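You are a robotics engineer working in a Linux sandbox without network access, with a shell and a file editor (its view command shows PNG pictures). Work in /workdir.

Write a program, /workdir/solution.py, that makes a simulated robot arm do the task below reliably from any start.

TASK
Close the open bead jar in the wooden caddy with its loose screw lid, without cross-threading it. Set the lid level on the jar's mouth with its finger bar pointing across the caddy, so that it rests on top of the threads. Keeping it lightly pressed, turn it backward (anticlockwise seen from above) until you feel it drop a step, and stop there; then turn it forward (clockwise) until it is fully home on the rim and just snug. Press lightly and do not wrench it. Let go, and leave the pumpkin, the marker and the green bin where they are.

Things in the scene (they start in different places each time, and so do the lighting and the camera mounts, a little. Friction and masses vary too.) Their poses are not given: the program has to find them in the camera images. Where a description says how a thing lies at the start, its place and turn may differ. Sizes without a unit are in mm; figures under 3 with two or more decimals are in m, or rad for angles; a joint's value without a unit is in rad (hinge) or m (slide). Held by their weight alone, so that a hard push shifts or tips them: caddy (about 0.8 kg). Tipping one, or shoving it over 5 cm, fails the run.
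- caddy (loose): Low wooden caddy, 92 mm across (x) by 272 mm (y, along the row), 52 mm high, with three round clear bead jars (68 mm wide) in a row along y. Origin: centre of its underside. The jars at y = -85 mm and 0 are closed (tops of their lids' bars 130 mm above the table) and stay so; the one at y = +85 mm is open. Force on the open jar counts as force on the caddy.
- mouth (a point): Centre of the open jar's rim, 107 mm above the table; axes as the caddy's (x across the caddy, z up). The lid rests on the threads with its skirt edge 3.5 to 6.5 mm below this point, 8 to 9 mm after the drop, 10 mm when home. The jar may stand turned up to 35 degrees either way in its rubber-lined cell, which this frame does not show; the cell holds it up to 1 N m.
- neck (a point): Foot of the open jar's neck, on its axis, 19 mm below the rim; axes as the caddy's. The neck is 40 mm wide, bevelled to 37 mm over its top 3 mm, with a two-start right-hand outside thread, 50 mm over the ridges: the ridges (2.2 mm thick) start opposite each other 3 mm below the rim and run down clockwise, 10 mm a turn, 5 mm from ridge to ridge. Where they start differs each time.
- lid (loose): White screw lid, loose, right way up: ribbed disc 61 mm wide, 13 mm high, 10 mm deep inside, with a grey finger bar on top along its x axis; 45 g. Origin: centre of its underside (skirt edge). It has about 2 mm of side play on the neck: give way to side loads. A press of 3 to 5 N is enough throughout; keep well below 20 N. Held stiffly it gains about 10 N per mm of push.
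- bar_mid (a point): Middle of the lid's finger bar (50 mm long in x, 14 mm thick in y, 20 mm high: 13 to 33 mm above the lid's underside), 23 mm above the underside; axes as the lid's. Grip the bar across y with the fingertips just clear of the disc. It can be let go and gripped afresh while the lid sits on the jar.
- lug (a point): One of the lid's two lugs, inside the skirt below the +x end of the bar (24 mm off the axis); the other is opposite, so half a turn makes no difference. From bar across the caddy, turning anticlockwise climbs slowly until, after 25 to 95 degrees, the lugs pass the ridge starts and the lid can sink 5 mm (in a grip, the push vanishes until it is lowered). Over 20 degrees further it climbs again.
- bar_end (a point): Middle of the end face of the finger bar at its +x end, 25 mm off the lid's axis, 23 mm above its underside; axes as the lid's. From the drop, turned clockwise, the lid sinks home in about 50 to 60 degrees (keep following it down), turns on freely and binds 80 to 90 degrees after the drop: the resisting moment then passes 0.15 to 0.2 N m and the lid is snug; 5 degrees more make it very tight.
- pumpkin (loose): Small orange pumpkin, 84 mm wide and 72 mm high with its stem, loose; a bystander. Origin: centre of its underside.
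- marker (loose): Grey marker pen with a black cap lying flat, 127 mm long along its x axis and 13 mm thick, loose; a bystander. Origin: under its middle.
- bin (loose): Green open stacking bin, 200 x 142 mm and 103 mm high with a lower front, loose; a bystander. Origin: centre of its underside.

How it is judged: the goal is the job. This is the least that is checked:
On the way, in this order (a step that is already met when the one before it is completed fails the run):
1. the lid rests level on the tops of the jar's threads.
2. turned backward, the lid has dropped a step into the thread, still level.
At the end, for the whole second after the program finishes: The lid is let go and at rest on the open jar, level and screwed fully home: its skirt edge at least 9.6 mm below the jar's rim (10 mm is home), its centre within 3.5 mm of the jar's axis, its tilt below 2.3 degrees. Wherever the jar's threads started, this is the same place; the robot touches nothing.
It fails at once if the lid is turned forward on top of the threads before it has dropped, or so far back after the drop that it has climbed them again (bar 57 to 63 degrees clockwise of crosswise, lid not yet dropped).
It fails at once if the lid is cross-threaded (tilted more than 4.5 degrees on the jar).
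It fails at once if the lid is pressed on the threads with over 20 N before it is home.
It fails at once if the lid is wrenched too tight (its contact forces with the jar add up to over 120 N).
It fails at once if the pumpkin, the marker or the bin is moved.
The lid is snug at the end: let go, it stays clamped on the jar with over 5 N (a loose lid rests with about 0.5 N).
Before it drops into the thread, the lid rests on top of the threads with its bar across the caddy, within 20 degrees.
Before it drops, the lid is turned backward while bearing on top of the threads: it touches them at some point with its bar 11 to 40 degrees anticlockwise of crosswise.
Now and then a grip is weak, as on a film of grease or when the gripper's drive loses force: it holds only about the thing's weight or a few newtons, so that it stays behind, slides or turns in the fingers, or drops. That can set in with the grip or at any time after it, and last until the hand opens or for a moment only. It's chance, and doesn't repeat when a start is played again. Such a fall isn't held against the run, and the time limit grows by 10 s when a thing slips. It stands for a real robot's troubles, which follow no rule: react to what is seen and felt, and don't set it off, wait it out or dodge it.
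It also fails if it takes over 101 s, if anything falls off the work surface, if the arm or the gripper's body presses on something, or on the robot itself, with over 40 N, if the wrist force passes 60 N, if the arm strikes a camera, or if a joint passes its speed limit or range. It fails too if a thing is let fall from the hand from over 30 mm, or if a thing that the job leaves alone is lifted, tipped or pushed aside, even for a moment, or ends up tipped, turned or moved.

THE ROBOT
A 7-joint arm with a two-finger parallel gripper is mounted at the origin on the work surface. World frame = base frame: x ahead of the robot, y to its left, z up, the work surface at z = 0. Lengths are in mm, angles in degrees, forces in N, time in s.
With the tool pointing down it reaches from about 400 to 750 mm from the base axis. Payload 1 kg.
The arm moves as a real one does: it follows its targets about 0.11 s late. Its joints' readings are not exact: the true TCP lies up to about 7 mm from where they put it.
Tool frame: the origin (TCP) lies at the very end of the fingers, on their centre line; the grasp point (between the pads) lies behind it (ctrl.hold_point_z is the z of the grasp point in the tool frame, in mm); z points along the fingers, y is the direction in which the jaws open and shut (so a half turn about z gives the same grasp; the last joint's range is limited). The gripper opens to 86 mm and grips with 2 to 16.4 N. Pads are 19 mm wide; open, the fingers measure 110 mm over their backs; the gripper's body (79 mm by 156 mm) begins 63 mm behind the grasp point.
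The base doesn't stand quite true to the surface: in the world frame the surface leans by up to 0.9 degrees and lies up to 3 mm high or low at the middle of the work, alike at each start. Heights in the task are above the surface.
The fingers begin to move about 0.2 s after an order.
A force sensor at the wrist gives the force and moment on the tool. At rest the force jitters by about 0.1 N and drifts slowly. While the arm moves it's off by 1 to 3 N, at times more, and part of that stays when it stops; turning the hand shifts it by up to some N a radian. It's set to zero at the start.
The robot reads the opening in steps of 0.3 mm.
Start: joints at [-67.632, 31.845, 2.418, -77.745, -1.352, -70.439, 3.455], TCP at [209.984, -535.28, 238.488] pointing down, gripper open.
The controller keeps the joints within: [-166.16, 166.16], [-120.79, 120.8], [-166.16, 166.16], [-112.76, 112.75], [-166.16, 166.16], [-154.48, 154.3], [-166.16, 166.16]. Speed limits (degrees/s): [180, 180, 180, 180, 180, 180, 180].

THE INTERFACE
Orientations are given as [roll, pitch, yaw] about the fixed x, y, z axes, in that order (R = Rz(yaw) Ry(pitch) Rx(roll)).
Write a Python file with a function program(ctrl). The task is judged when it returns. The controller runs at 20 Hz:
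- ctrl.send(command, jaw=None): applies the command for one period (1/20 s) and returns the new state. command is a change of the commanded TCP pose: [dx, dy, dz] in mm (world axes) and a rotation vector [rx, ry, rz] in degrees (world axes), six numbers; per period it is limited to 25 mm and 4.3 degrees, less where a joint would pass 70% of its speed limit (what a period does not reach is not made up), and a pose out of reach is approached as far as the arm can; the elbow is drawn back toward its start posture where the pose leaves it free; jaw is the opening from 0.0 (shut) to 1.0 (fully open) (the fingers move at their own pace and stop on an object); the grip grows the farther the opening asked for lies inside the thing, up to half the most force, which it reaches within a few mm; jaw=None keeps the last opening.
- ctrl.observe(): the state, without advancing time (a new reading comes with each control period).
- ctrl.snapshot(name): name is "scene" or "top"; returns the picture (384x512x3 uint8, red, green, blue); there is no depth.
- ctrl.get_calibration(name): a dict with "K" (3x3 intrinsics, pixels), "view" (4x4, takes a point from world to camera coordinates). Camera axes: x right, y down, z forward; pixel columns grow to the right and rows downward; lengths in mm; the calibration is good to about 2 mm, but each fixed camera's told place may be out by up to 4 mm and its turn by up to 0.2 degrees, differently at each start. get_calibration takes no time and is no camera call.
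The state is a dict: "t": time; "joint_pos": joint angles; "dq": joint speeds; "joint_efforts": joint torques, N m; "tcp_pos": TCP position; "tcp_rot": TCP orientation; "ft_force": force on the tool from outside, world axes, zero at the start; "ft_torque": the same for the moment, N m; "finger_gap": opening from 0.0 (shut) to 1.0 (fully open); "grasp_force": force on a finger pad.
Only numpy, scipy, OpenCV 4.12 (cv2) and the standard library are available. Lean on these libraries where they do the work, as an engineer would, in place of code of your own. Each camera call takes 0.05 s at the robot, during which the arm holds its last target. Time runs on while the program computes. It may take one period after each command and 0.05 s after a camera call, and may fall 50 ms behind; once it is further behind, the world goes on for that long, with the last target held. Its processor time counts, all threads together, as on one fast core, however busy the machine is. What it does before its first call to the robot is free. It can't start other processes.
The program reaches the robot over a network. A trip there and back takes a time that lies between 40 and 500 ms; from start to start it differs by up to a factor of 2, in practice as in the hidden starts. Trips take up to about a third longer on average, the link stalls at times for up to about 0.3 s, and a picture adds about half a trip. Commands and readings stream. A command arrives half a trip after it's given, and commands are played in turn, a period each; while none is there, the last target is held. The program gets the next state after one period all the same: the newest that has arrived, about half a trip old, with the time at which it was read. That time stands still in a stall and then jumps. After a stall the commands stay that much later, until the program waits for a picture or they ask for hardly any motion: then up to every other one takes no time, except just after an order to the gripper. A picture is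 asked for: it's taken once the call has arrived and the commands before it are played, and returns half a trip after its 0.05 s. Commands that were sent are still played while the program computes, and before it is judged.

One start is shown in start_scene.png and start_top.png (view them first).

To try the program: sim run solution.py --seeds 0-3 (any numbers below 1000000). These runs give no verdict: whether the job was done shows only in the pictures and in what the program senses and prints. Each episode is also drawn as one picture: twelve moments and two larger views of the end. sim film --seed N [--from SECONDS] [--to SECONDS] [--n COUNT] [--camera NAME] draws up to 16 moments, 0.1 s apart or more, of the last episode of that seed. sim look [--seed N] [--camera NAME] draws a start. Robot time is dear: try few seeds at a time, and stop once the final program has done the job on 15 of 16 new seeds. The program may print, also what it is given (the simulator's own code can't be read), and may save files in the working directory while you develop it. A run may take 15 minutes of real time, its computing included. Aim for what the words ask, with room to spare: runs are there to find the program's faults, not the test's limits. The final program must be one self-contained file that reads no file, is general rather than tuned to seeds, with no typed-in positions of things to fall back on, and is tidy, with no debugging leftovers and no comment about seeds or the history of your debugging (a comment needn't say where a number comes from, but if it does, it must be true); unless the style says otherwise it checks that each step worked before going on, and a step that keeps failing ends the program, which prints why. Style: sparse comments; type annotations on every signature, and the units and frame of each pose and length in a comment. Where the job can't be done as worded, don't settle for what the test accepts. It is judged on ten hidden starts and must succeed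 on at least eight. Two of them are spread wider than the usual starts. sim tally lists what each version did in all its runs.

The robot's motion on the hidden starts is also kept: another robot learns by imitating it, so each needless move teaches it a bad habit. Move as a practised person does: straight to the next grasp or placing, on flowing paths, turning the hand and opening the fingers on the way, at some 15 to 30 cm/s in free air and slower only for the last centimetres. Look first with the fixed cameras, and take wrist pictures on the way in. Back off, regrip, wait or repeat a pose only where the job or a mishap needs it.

View /workdir/start_scene.png

View /workdir/start_top.png

```bash
cd /workdir; ls -la; sim --help; sim run --help; sim look --help; sim film --help; nproc; python3 -c "import numpy, scipy, cv2; print(numpy.__version__, scipy.__version__, cv2.__version__)"; python3 -c "import matplotlib"
```

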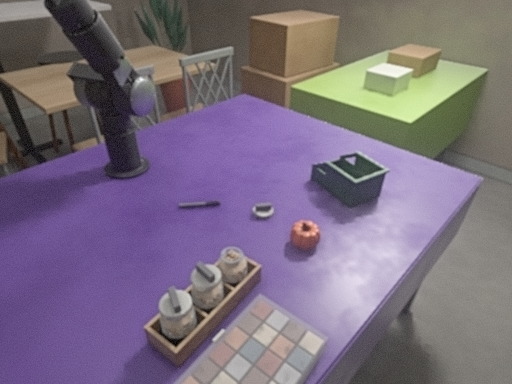

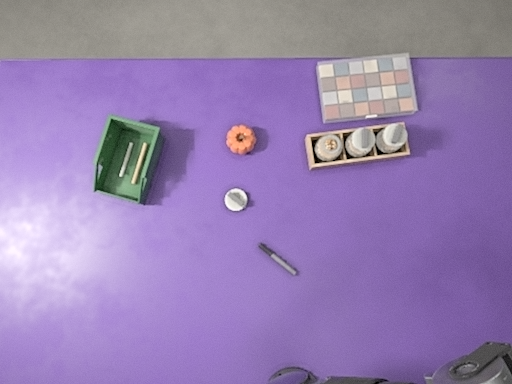

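```text
total 552
drwxr-xr-x  3 agent agent   4096 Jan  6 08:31 .
drwxr-xr-x 23 root  root    4096 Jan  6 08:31 ..
drwxr-xr-x  2 agent agent   4096 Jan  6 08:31 pics
-rw-r--r--  1 agent agent 298822 Jan  1  1970 start_scene.png
-rw-r--r--  1 agent agent 252346 Jan  1  1970 start_top.png
usage: sim [-h] {run,look,film,tally} ...

positional arguments:
  {run,look,film,tally}

options:
  -h, --help            show this help message and exit
usage: sim run [-h] [--seeds SEEDS] [--film] program

positional arguments:
  program

options:
  -h, --help     show this help message and exit
  --seeds SEEDS
  --film
usage: sim look [-h] [--seed SEED] [--camera CAMERA]

options:
  -h, --help       show this help message and exit
  --seed SEED
  --camera CAMERA
usage: sim film [-h] [--seed SEED] [--from START] [--to STOP] [--n N]
                [--camera CAMERA]

options:
  -h, --help       show this help message and exit
  --seed SEED
  --from START
  --to STOP
  --n N
  --camera CAMERA
4
2.3.5 1.16.1 4.12.0
Traceback (most recent call last):
  File "<string>", line 1, in <module>
    import matplotlib
ModuleNotFoundError: No module named 'matplotlib'
```

```bash
cd /workdir; mkdir -p data; cat > grab.py <<'E'
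import numpy as np, cv2, pickle, time, os
def program(ctrl):
    d={}
    s=ctrl.observe(); print(s, ctrl.hold_point_z, [a for a in dir(ctrl) if not a.startswith('_')])
    for n in ('top','scene'):
        d[n]=ctrl.snapshot(n); d[n+'_cal']=ctrl.get_calibration(n); print(ctrl.observe()['t'], d[n+'_cal'])
    k=len(os.listdir('data'))
    pickle.dump(d,open(f'data/g_{time.time_ns()}.pkl','wb'))
E
sim run grab.py --seeds 0; ls data pics; sim look --seed 1; sim look --seed 2 --camera top; ls pics
```

```text
seed 0: ran (1.69 s)
  peaks (forces smoothed over 0.04 s; joint_speed as a share of its limit): {'wrist_N': 0.14, 'joint_speed': 0.0}
  printed:
    {'t': 0.0, 'joint_pos': array([-67.62754708,  31.84869318,   2.49975435, -78.23049586,
            -1.23898407, -70.42998228,   3.45584756]), 'dq': array([-0.36788231, -0.05042909, -0.21357741, -0.00191119, -0.11958676,
            0.01570744, -0.00517603]), 'joint_efforts': array([-2.24476560e-01, -4.02752610e+01, -1.78219747e+00,  8.93562198e+00,
           -6.26923997e-01, -1.08083184e-01,  8.75154043e-03]), 'tcp_pos': array([ 209.83455314, -531.55033452,  235.49054673]), 'tcp_rot': array([-179.87428762,    0.48772563,  -68.53359193]), 'ft_force': array([0., 0., 0.]), 'ft_torque': array([-0.0043858 , -0.0028369 , -0.00659694]), 'grasp_force': 0.0, 'finger_gap': 1.0006195931727846} -11.5 ['PlanningError', 'get_calibration', 'hold_point_z', 'observe', 'send', 'snapshot']
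    0.15 {'K': array([[438.89663295,   0.        , 251.0072374 ],
           [  0.        , 438.89663295, 190.04001942],
           [  0.        ,   0.        ,   1.        ]]), 'view': array([[-5.95140752e-03, -9.99971165e-01,  4.71705932e-03,
             1.09694543e+02],
           [-9.91496320e-01,  5.28760480e-03, -1.30027264e-01,
             5.45382715e+02],
           [ 1.29998573e-01, -5.45079219e-03, -9.91499198e-01,
             1.15963492e+03],
           [ 0.00000000e+00,  0.00000000e+00,  0.00000000e+00,
             1.00000000e+00]])}
    0.3417 {'K': array([[348.65703674,   0.        , 253.79824793],
           [  0.        , 348.65703674, 196.64242752],
           [  0.        ,   0.        ,   1.        ]]), 'view': array([[ 7.31267339e-01,  6.82042994e-01,  8.08903750e-03,
            -4.69777113e+02],
           [ 4.25875353e-01, -4.47283803e-01, -7.86490548e-01,
            -1.06246870e+02],
           [-5.32802273e-01,  5.78579772e-01, -6.17549338e-01,
             1.28165481e+03],
           [ 0.00000000e+00,  0.00000000e+00,  0.00000000e+00,
             1.00000000e+00]])}
1 run
data:
g_1799224394050931687.pkl

pics:
picture: /workdir/pics/look_1.png
picture: /workdir/pics/look_2.png
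look_1.png
look_2.png
```

View /workdir/pics/look_1.png

View /workdir/pics/look_2.png

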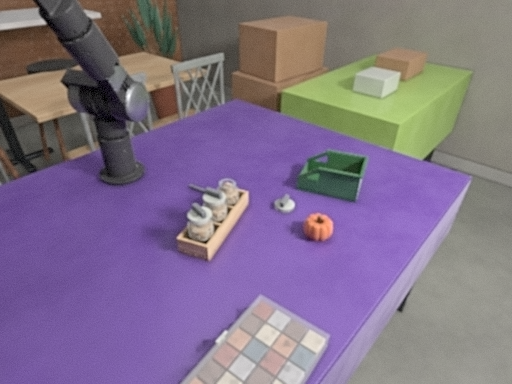

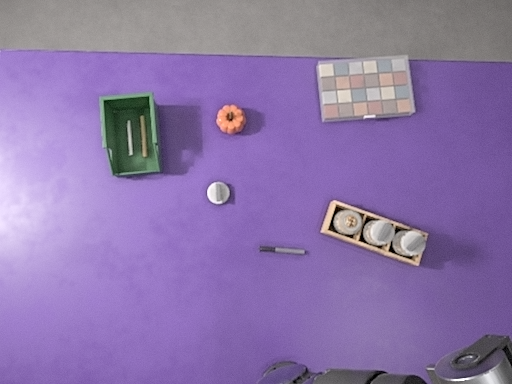

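```bash
cd /workdir; rm data/*; cat > grab.py <<'E'
import numpy as np, cv2, pickle, time, os
def program(ctrl):
    d={}
    for n in ('top','scene'):
        d[n]=ctrl.snapshot(n); d[n+'_cal']=ctrl.get_calibration(n)
    f=f'data/g_{time.time_ns()}.pkl'; print(f, ctrl.observe()['t'])
    pickle.dump(d,open(f,'wb'))
E
sim run grab.py --seeds 0-15 > grab.log; cat grab.log | head -20
python3 - <<'E'
import re,os
s=None
for l in open('grab.log'):
    m=re.match(r'seed (\d+)',l)
    if m: s=int(m[1])
    m=re.search(r'(data/g_\d+.pkl)',l)
    if m: os.rename(m[1],f'data/s{s}.pkl')
import pickle,cv2,numpy as np
D=[pickle.load(open(f'data/s{i}.pkl','rb')) for i in range(16)]
for n in ('top','scene'):
    cv2.imwrite(f'pics/all_{n}.png',np.vstack([np.hstack([d[n] for d in D[r*4:r*4+4]]) for r in range(4)])[...,::-1])
for d in D:
    print([np.linalg.inv(d[n+'_cal']['view'])[:3,3].round() for n in ('top','scene')], d['top_cal']['K'][0],d['scene_cal']['K'][0])
E
```

View /workdir/pics/all_top.png

View /workdir/pics/all_scene.png

```text
seed 0: ran (1.69 s)
  peaks (forces smoothed over 0.04 s; joint_speed as a share of its limit): {'wrist_N': 0.14, 'joint_speed': 0.0}
  printed:
    data/g_1799224426711415941.pkl 0.3417
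seed 1: ran (1.74 s)
  peaks (forces smoothed over 0.04 s; joint_speed as a share of its limit): {'wrist_N': 0.14, 'joint_speed': 0.0}
  printed:
    data/g_1799224427784274317.pkl 0.3833
seed 2: ran (1.8 s)
  peaks (forces smoothed over 0.04 s; joint_speed as a share of its limit): {'wrist_N': 0.14, 'joint_speed': 0.0}
  printed:
    data/g_1799224427592946408.pkl 0.4333
seed 3: ran (1.72 s)
  peaks (forces smoothed over 0.04 s; joint_speed as a share of its limit): {'wrist_N': 0.14, 'joint_speed': 0.0}
  printed:
    data/g_1799224428300699286.pkl 0.3667
seed 4: ran (1.67 s)
  peaks (forces smoothed over 0.04 s; joint_speed as a share of its limit): {'wrist_N': 0.14, 'joint_speed': 0.0}
  printed:
    data/g_1799224429320497585.pkl 0.3333
[array([ 391.,  113., 1220.]), array([1072., -469.,  712.])] [438.89663295   0.         251.0072374 ] [348.65703674   0.         253.79824793]
[array([ 375.,  123., 1243.]), array([1074., -491.,  675.])] [438.89663295   0.         251.0072374 ] [348.65703674   0.         253.79824793]
[array([ 385.,  141., 1246.]), array([1092., -464.,  700.])] [438.89663295   0.         251.0072374 ] [348.65703674   0.         253.79824793]
[array([ 398.,  124., 1247.]), array([1090., -480.,  701.])] [438.89663295   0.         251.0072374 ] [348.65703674   0.         253.79824793]
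[array([ 376.,  110., 1247.]), array([1088., -454.,  699.])] [438.89663295   0.         251.0072374 ] [348.65703674   0.         253.79824793]
[array([ 384.,  135., 1234.]), array([1077., -482.,  699.])] [438.89663295   0.         251.0072374 ] [348.65703674   0.         253.79824793]
[array([ 412.,  109., 1235.]), array([1073., -476.,  705.])] [438.89663295   0.         251.0072374 ] [348.65703674   0.         253.79824793]
[array([ 373.,  115., 1226.]), array([1067., -488.,  674.])] [438.89663295   0.         251.0072374 ] [348.65703674   0.         253.79824793]
[array([ 406.,  133., 1237.]), array([1104., -471.,  674.])] [438.89663295   0.         251.0072374 ] [348.65703674   0.         253.79824793]
[array([ 383.,  122., 1246.]), array([1081., -463.,  685.])] [438.89663295   0.         251.0072374 ] [348.65703674   0.         253.79824793]
[array([ 411.,  115., 1253.]), array([1075., -466.,  696.])] [438.89663295   0.         251.0072374 ] [348.65703674   0.         253.79824793]
[array([ 382.,  116., 1252.]), array([1067., -453.,  698.])] [438.89663295   0.         251.0072374 ] [348.65703674   0.         253.79824793]
[array([ 395.,  130., 1236.]), array([1079., -465.,  709.])] [438.89663295   0.         251.0072374 ] [348.65703674   0.         253.79824793]
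[array([ 409.,  120., 1248.]), array([1097., -469.,  702.])] [438.89663295   0.         251.0072374 ] [348.65703674   0.         253.79824793]
[array([ 406.,  121., 1239.]), array([1091., -481.,  692.])] [438.89663295   0.         251.0072374 ] [348.65703674   0.         253.79824793]
[array([ 381.,  128., 1246.]), array([1075., -494.,  686.])] [438.89663295   0.         251.0072374 ] [348.65703674   0.         253.79824793]
```

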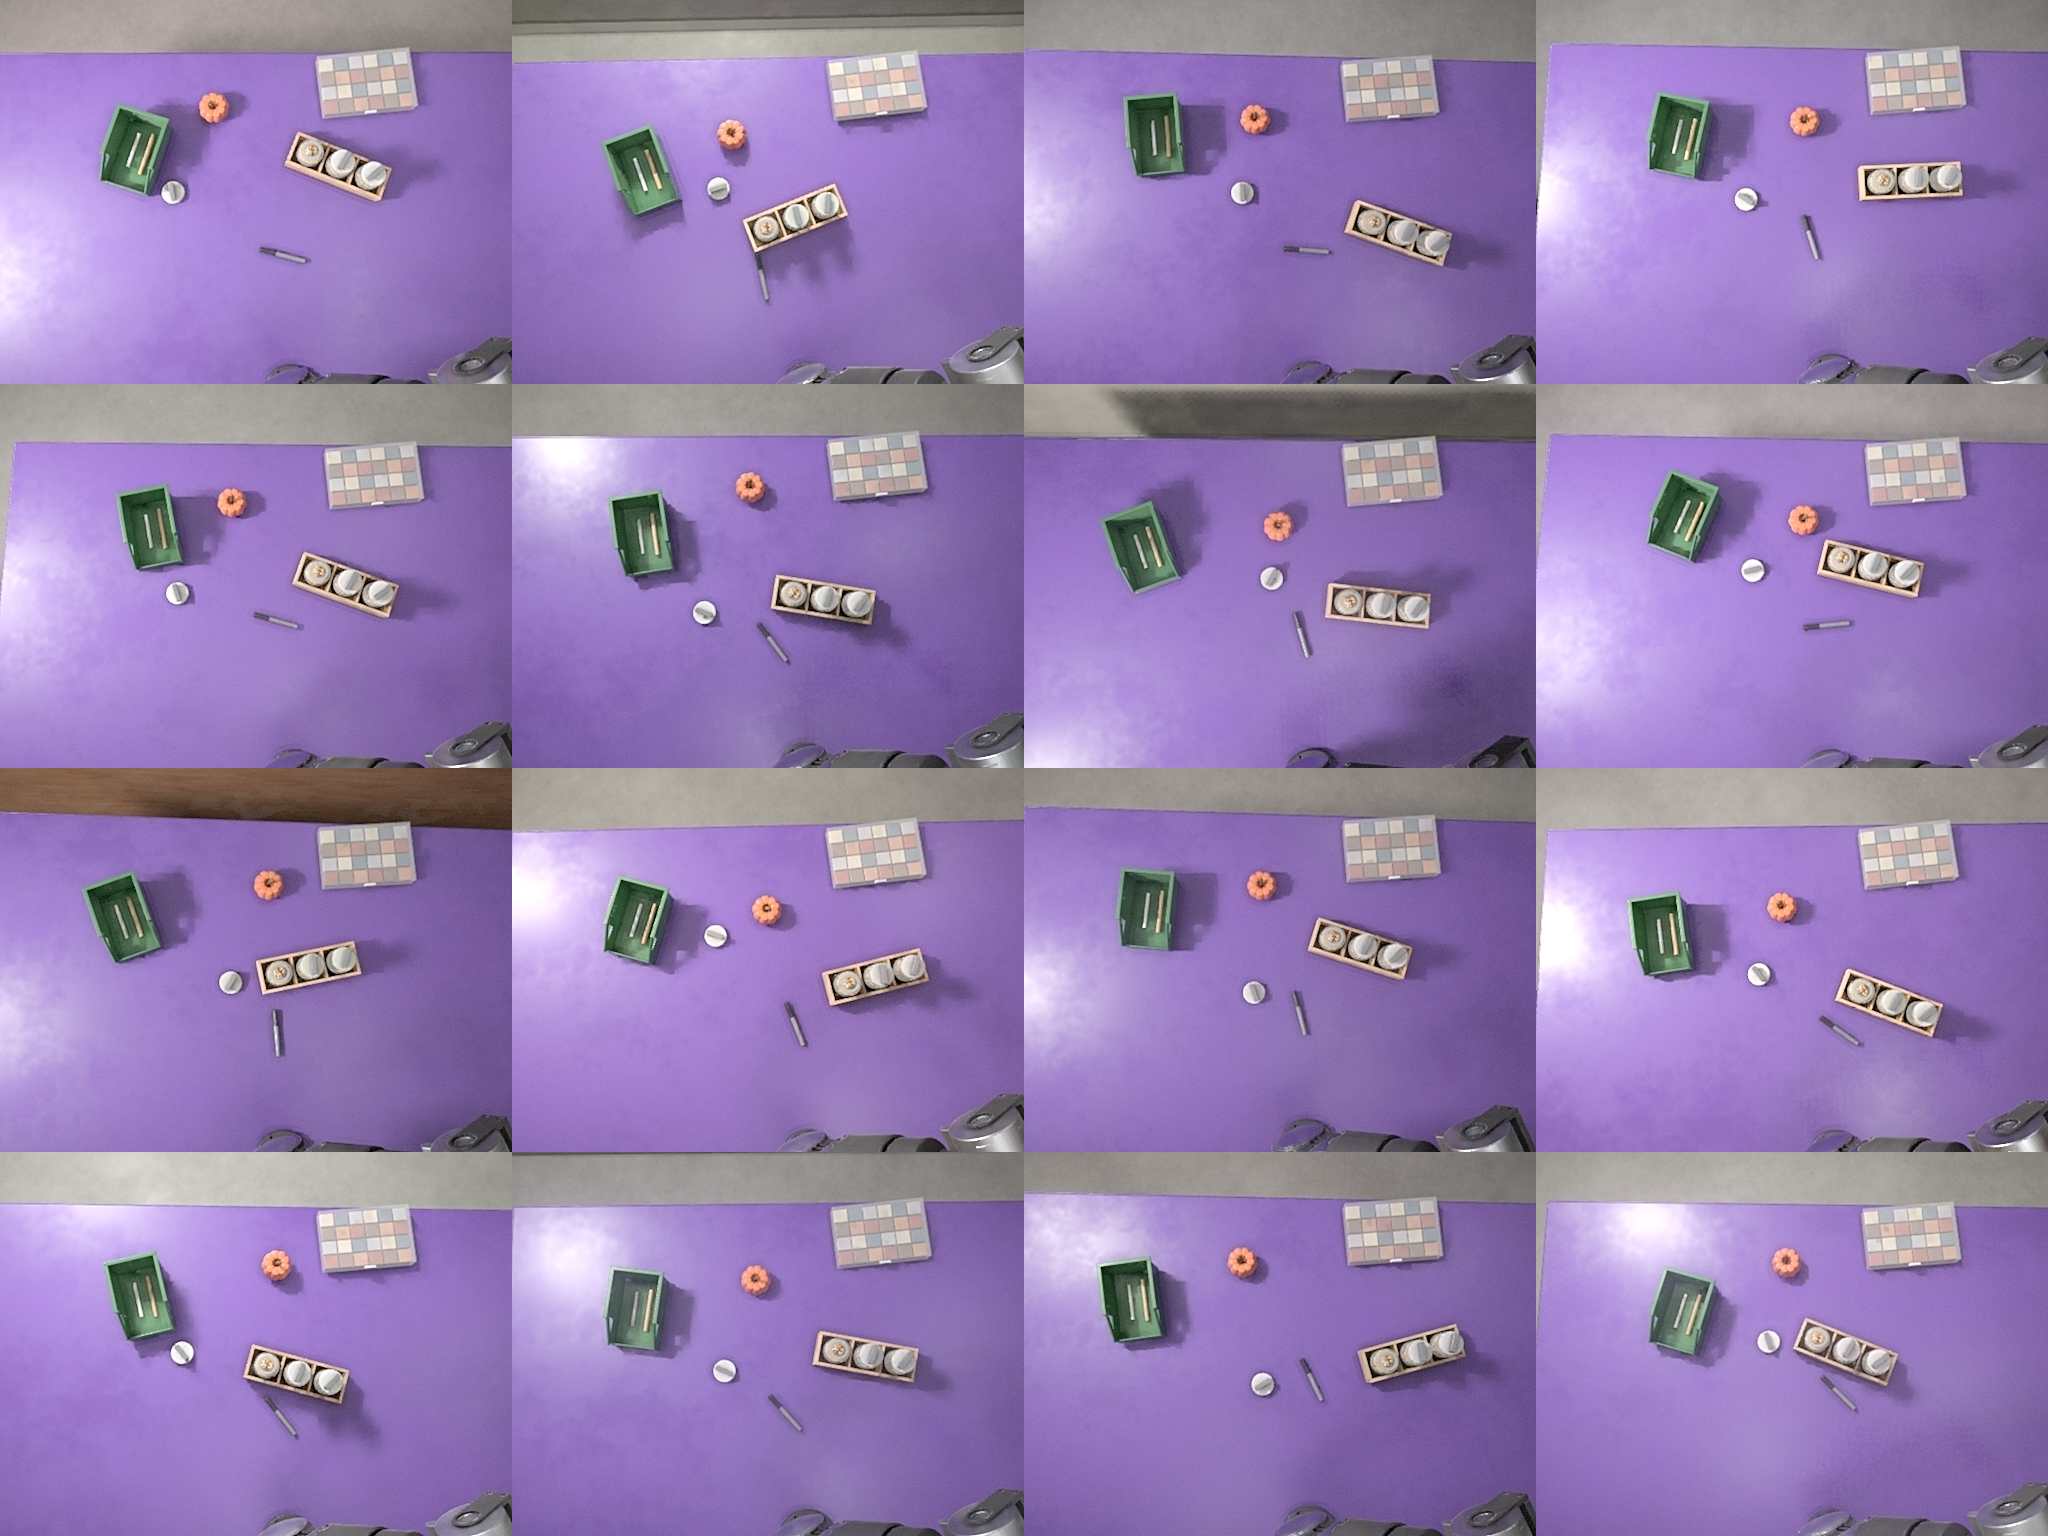

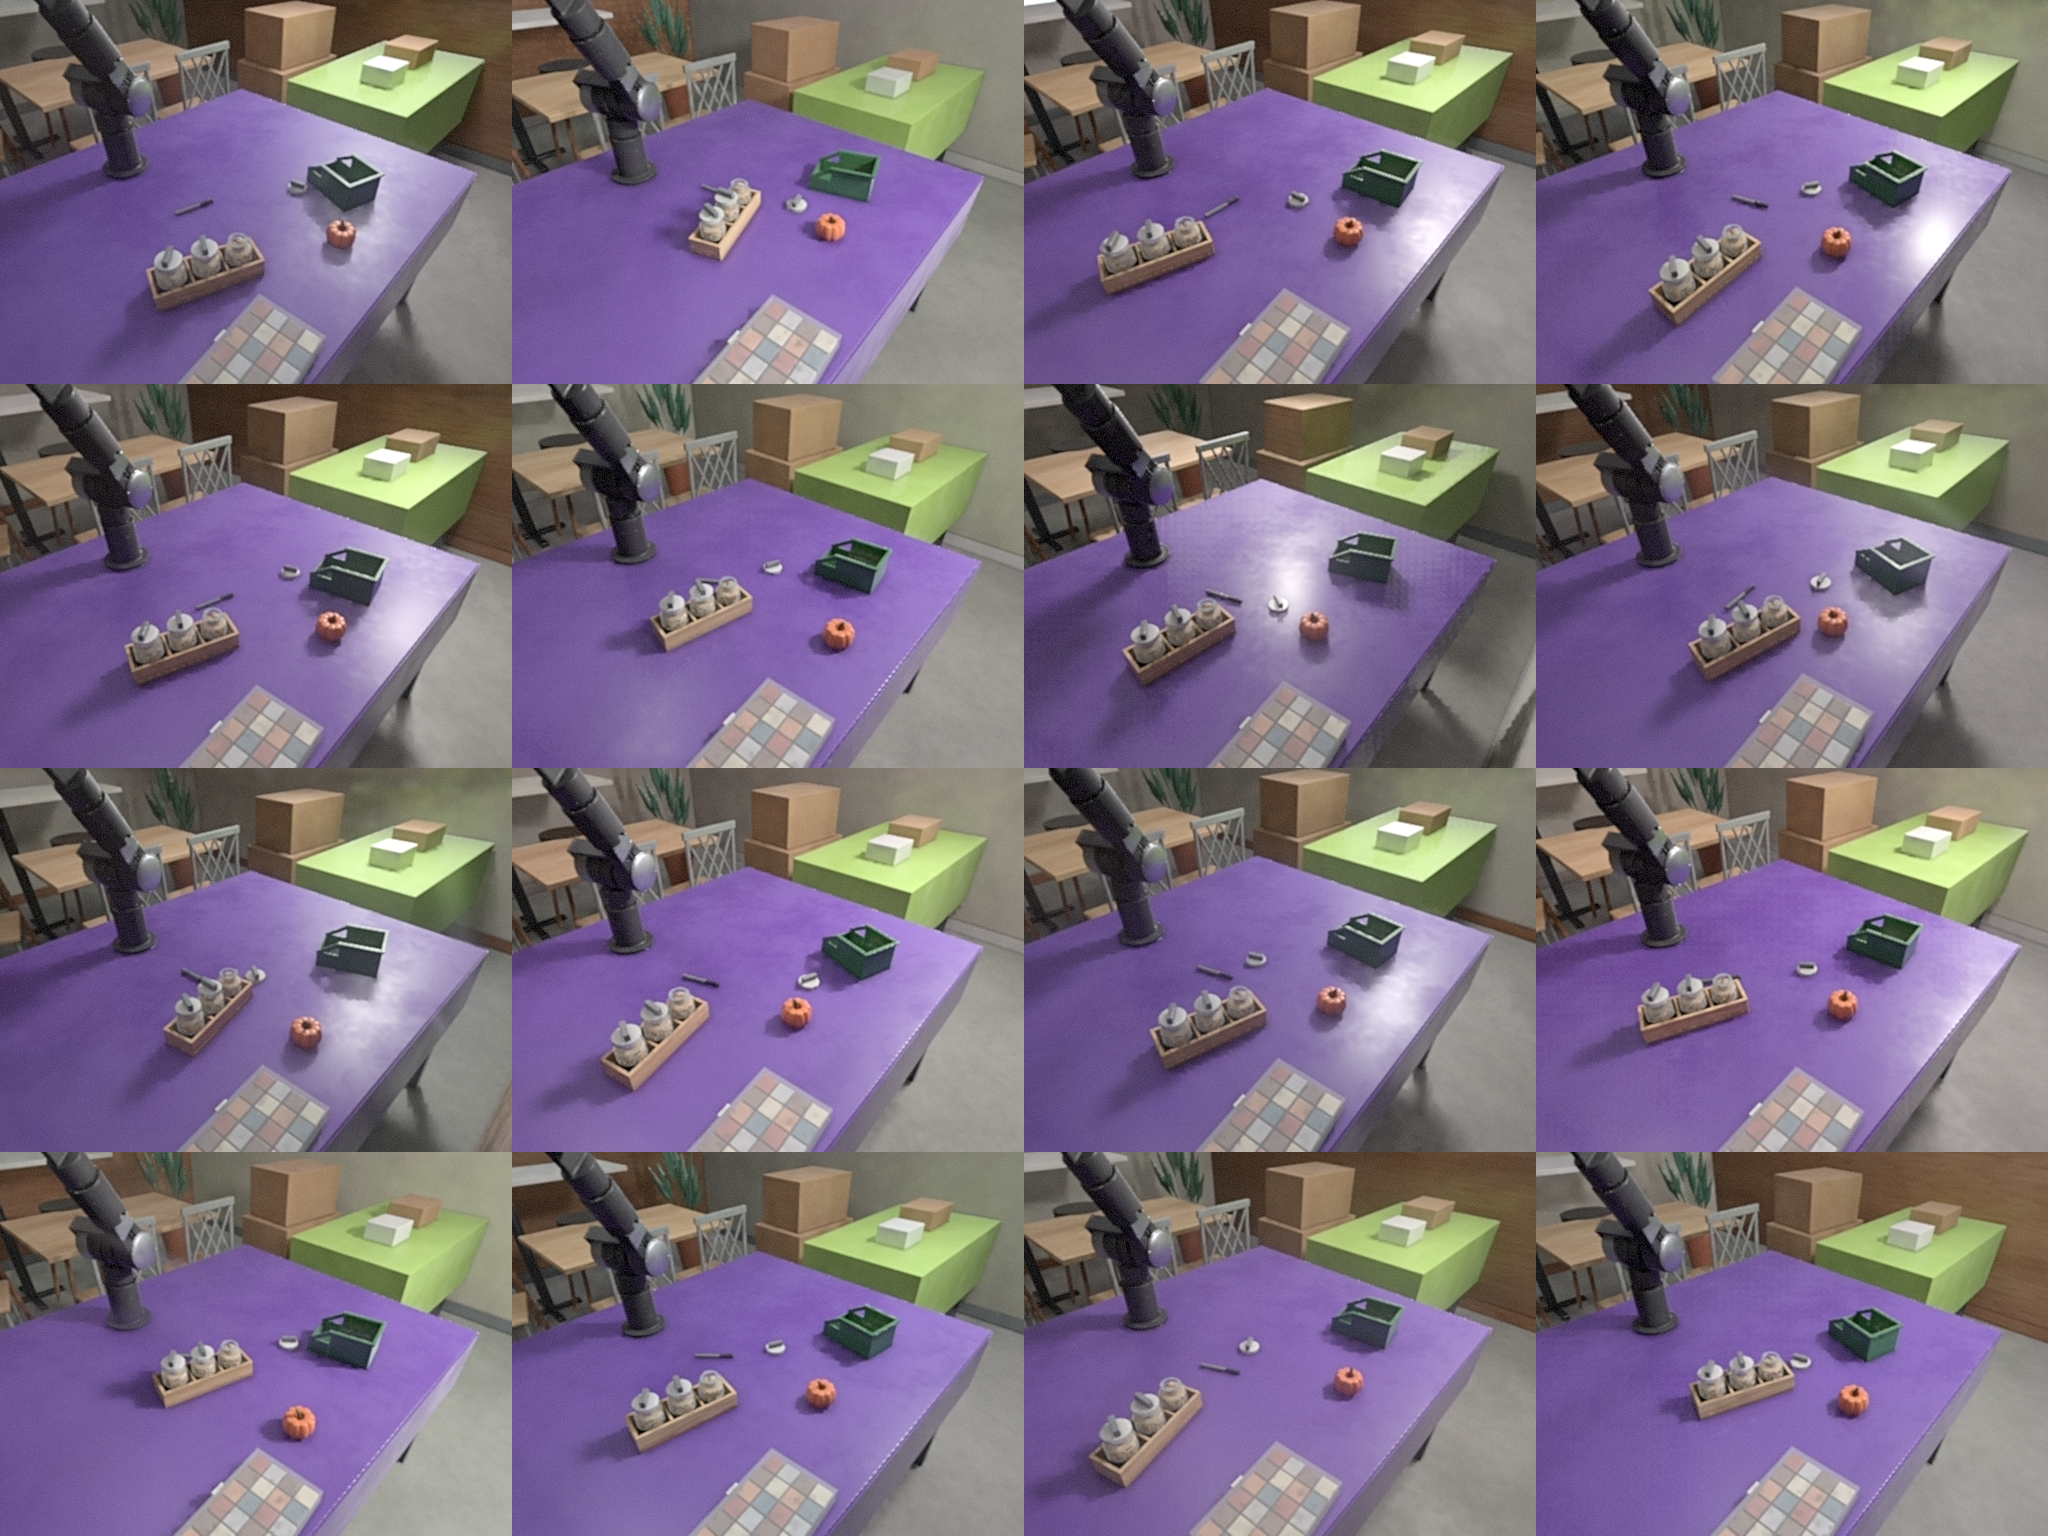

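```bash
cd /workdir; python3 - <<'E'
import pickle,cv2,numpy as np
D=[pickle.load(open(f'data/s{i}.pkl','rb')) for i in range(16)]
def crop(im,x,y,w,h,s): return cv2.resize(im[y-h//2:y+h//2,x-w//2:x+w//2],None,fx=s,fy=s,interpolation=cv2.INTER_CUBIC)
a=np.hstack([crop(D[0]['top'],338,166,120,90,7),crop(D[0]['scene'],206,270,120,90,7)])
b=np.hstack([crop(D[8]['top'],285,205,160,120,5.25),crop(D[8]['scene'],215,235,160,120,5.25)])
L=[(173,192),(206,188),(218,193),(210,199),(177,209),(192,228),(247,194),(216,186)]
c=np.hstack([crop(D[i]['top'],*L[i],30,30,7) for i in range(8)])
cv2.imwrite('pics/z.png',np.vstack([a,b,c])[...,::-1])
E
```

View /workdir/pics/z.png

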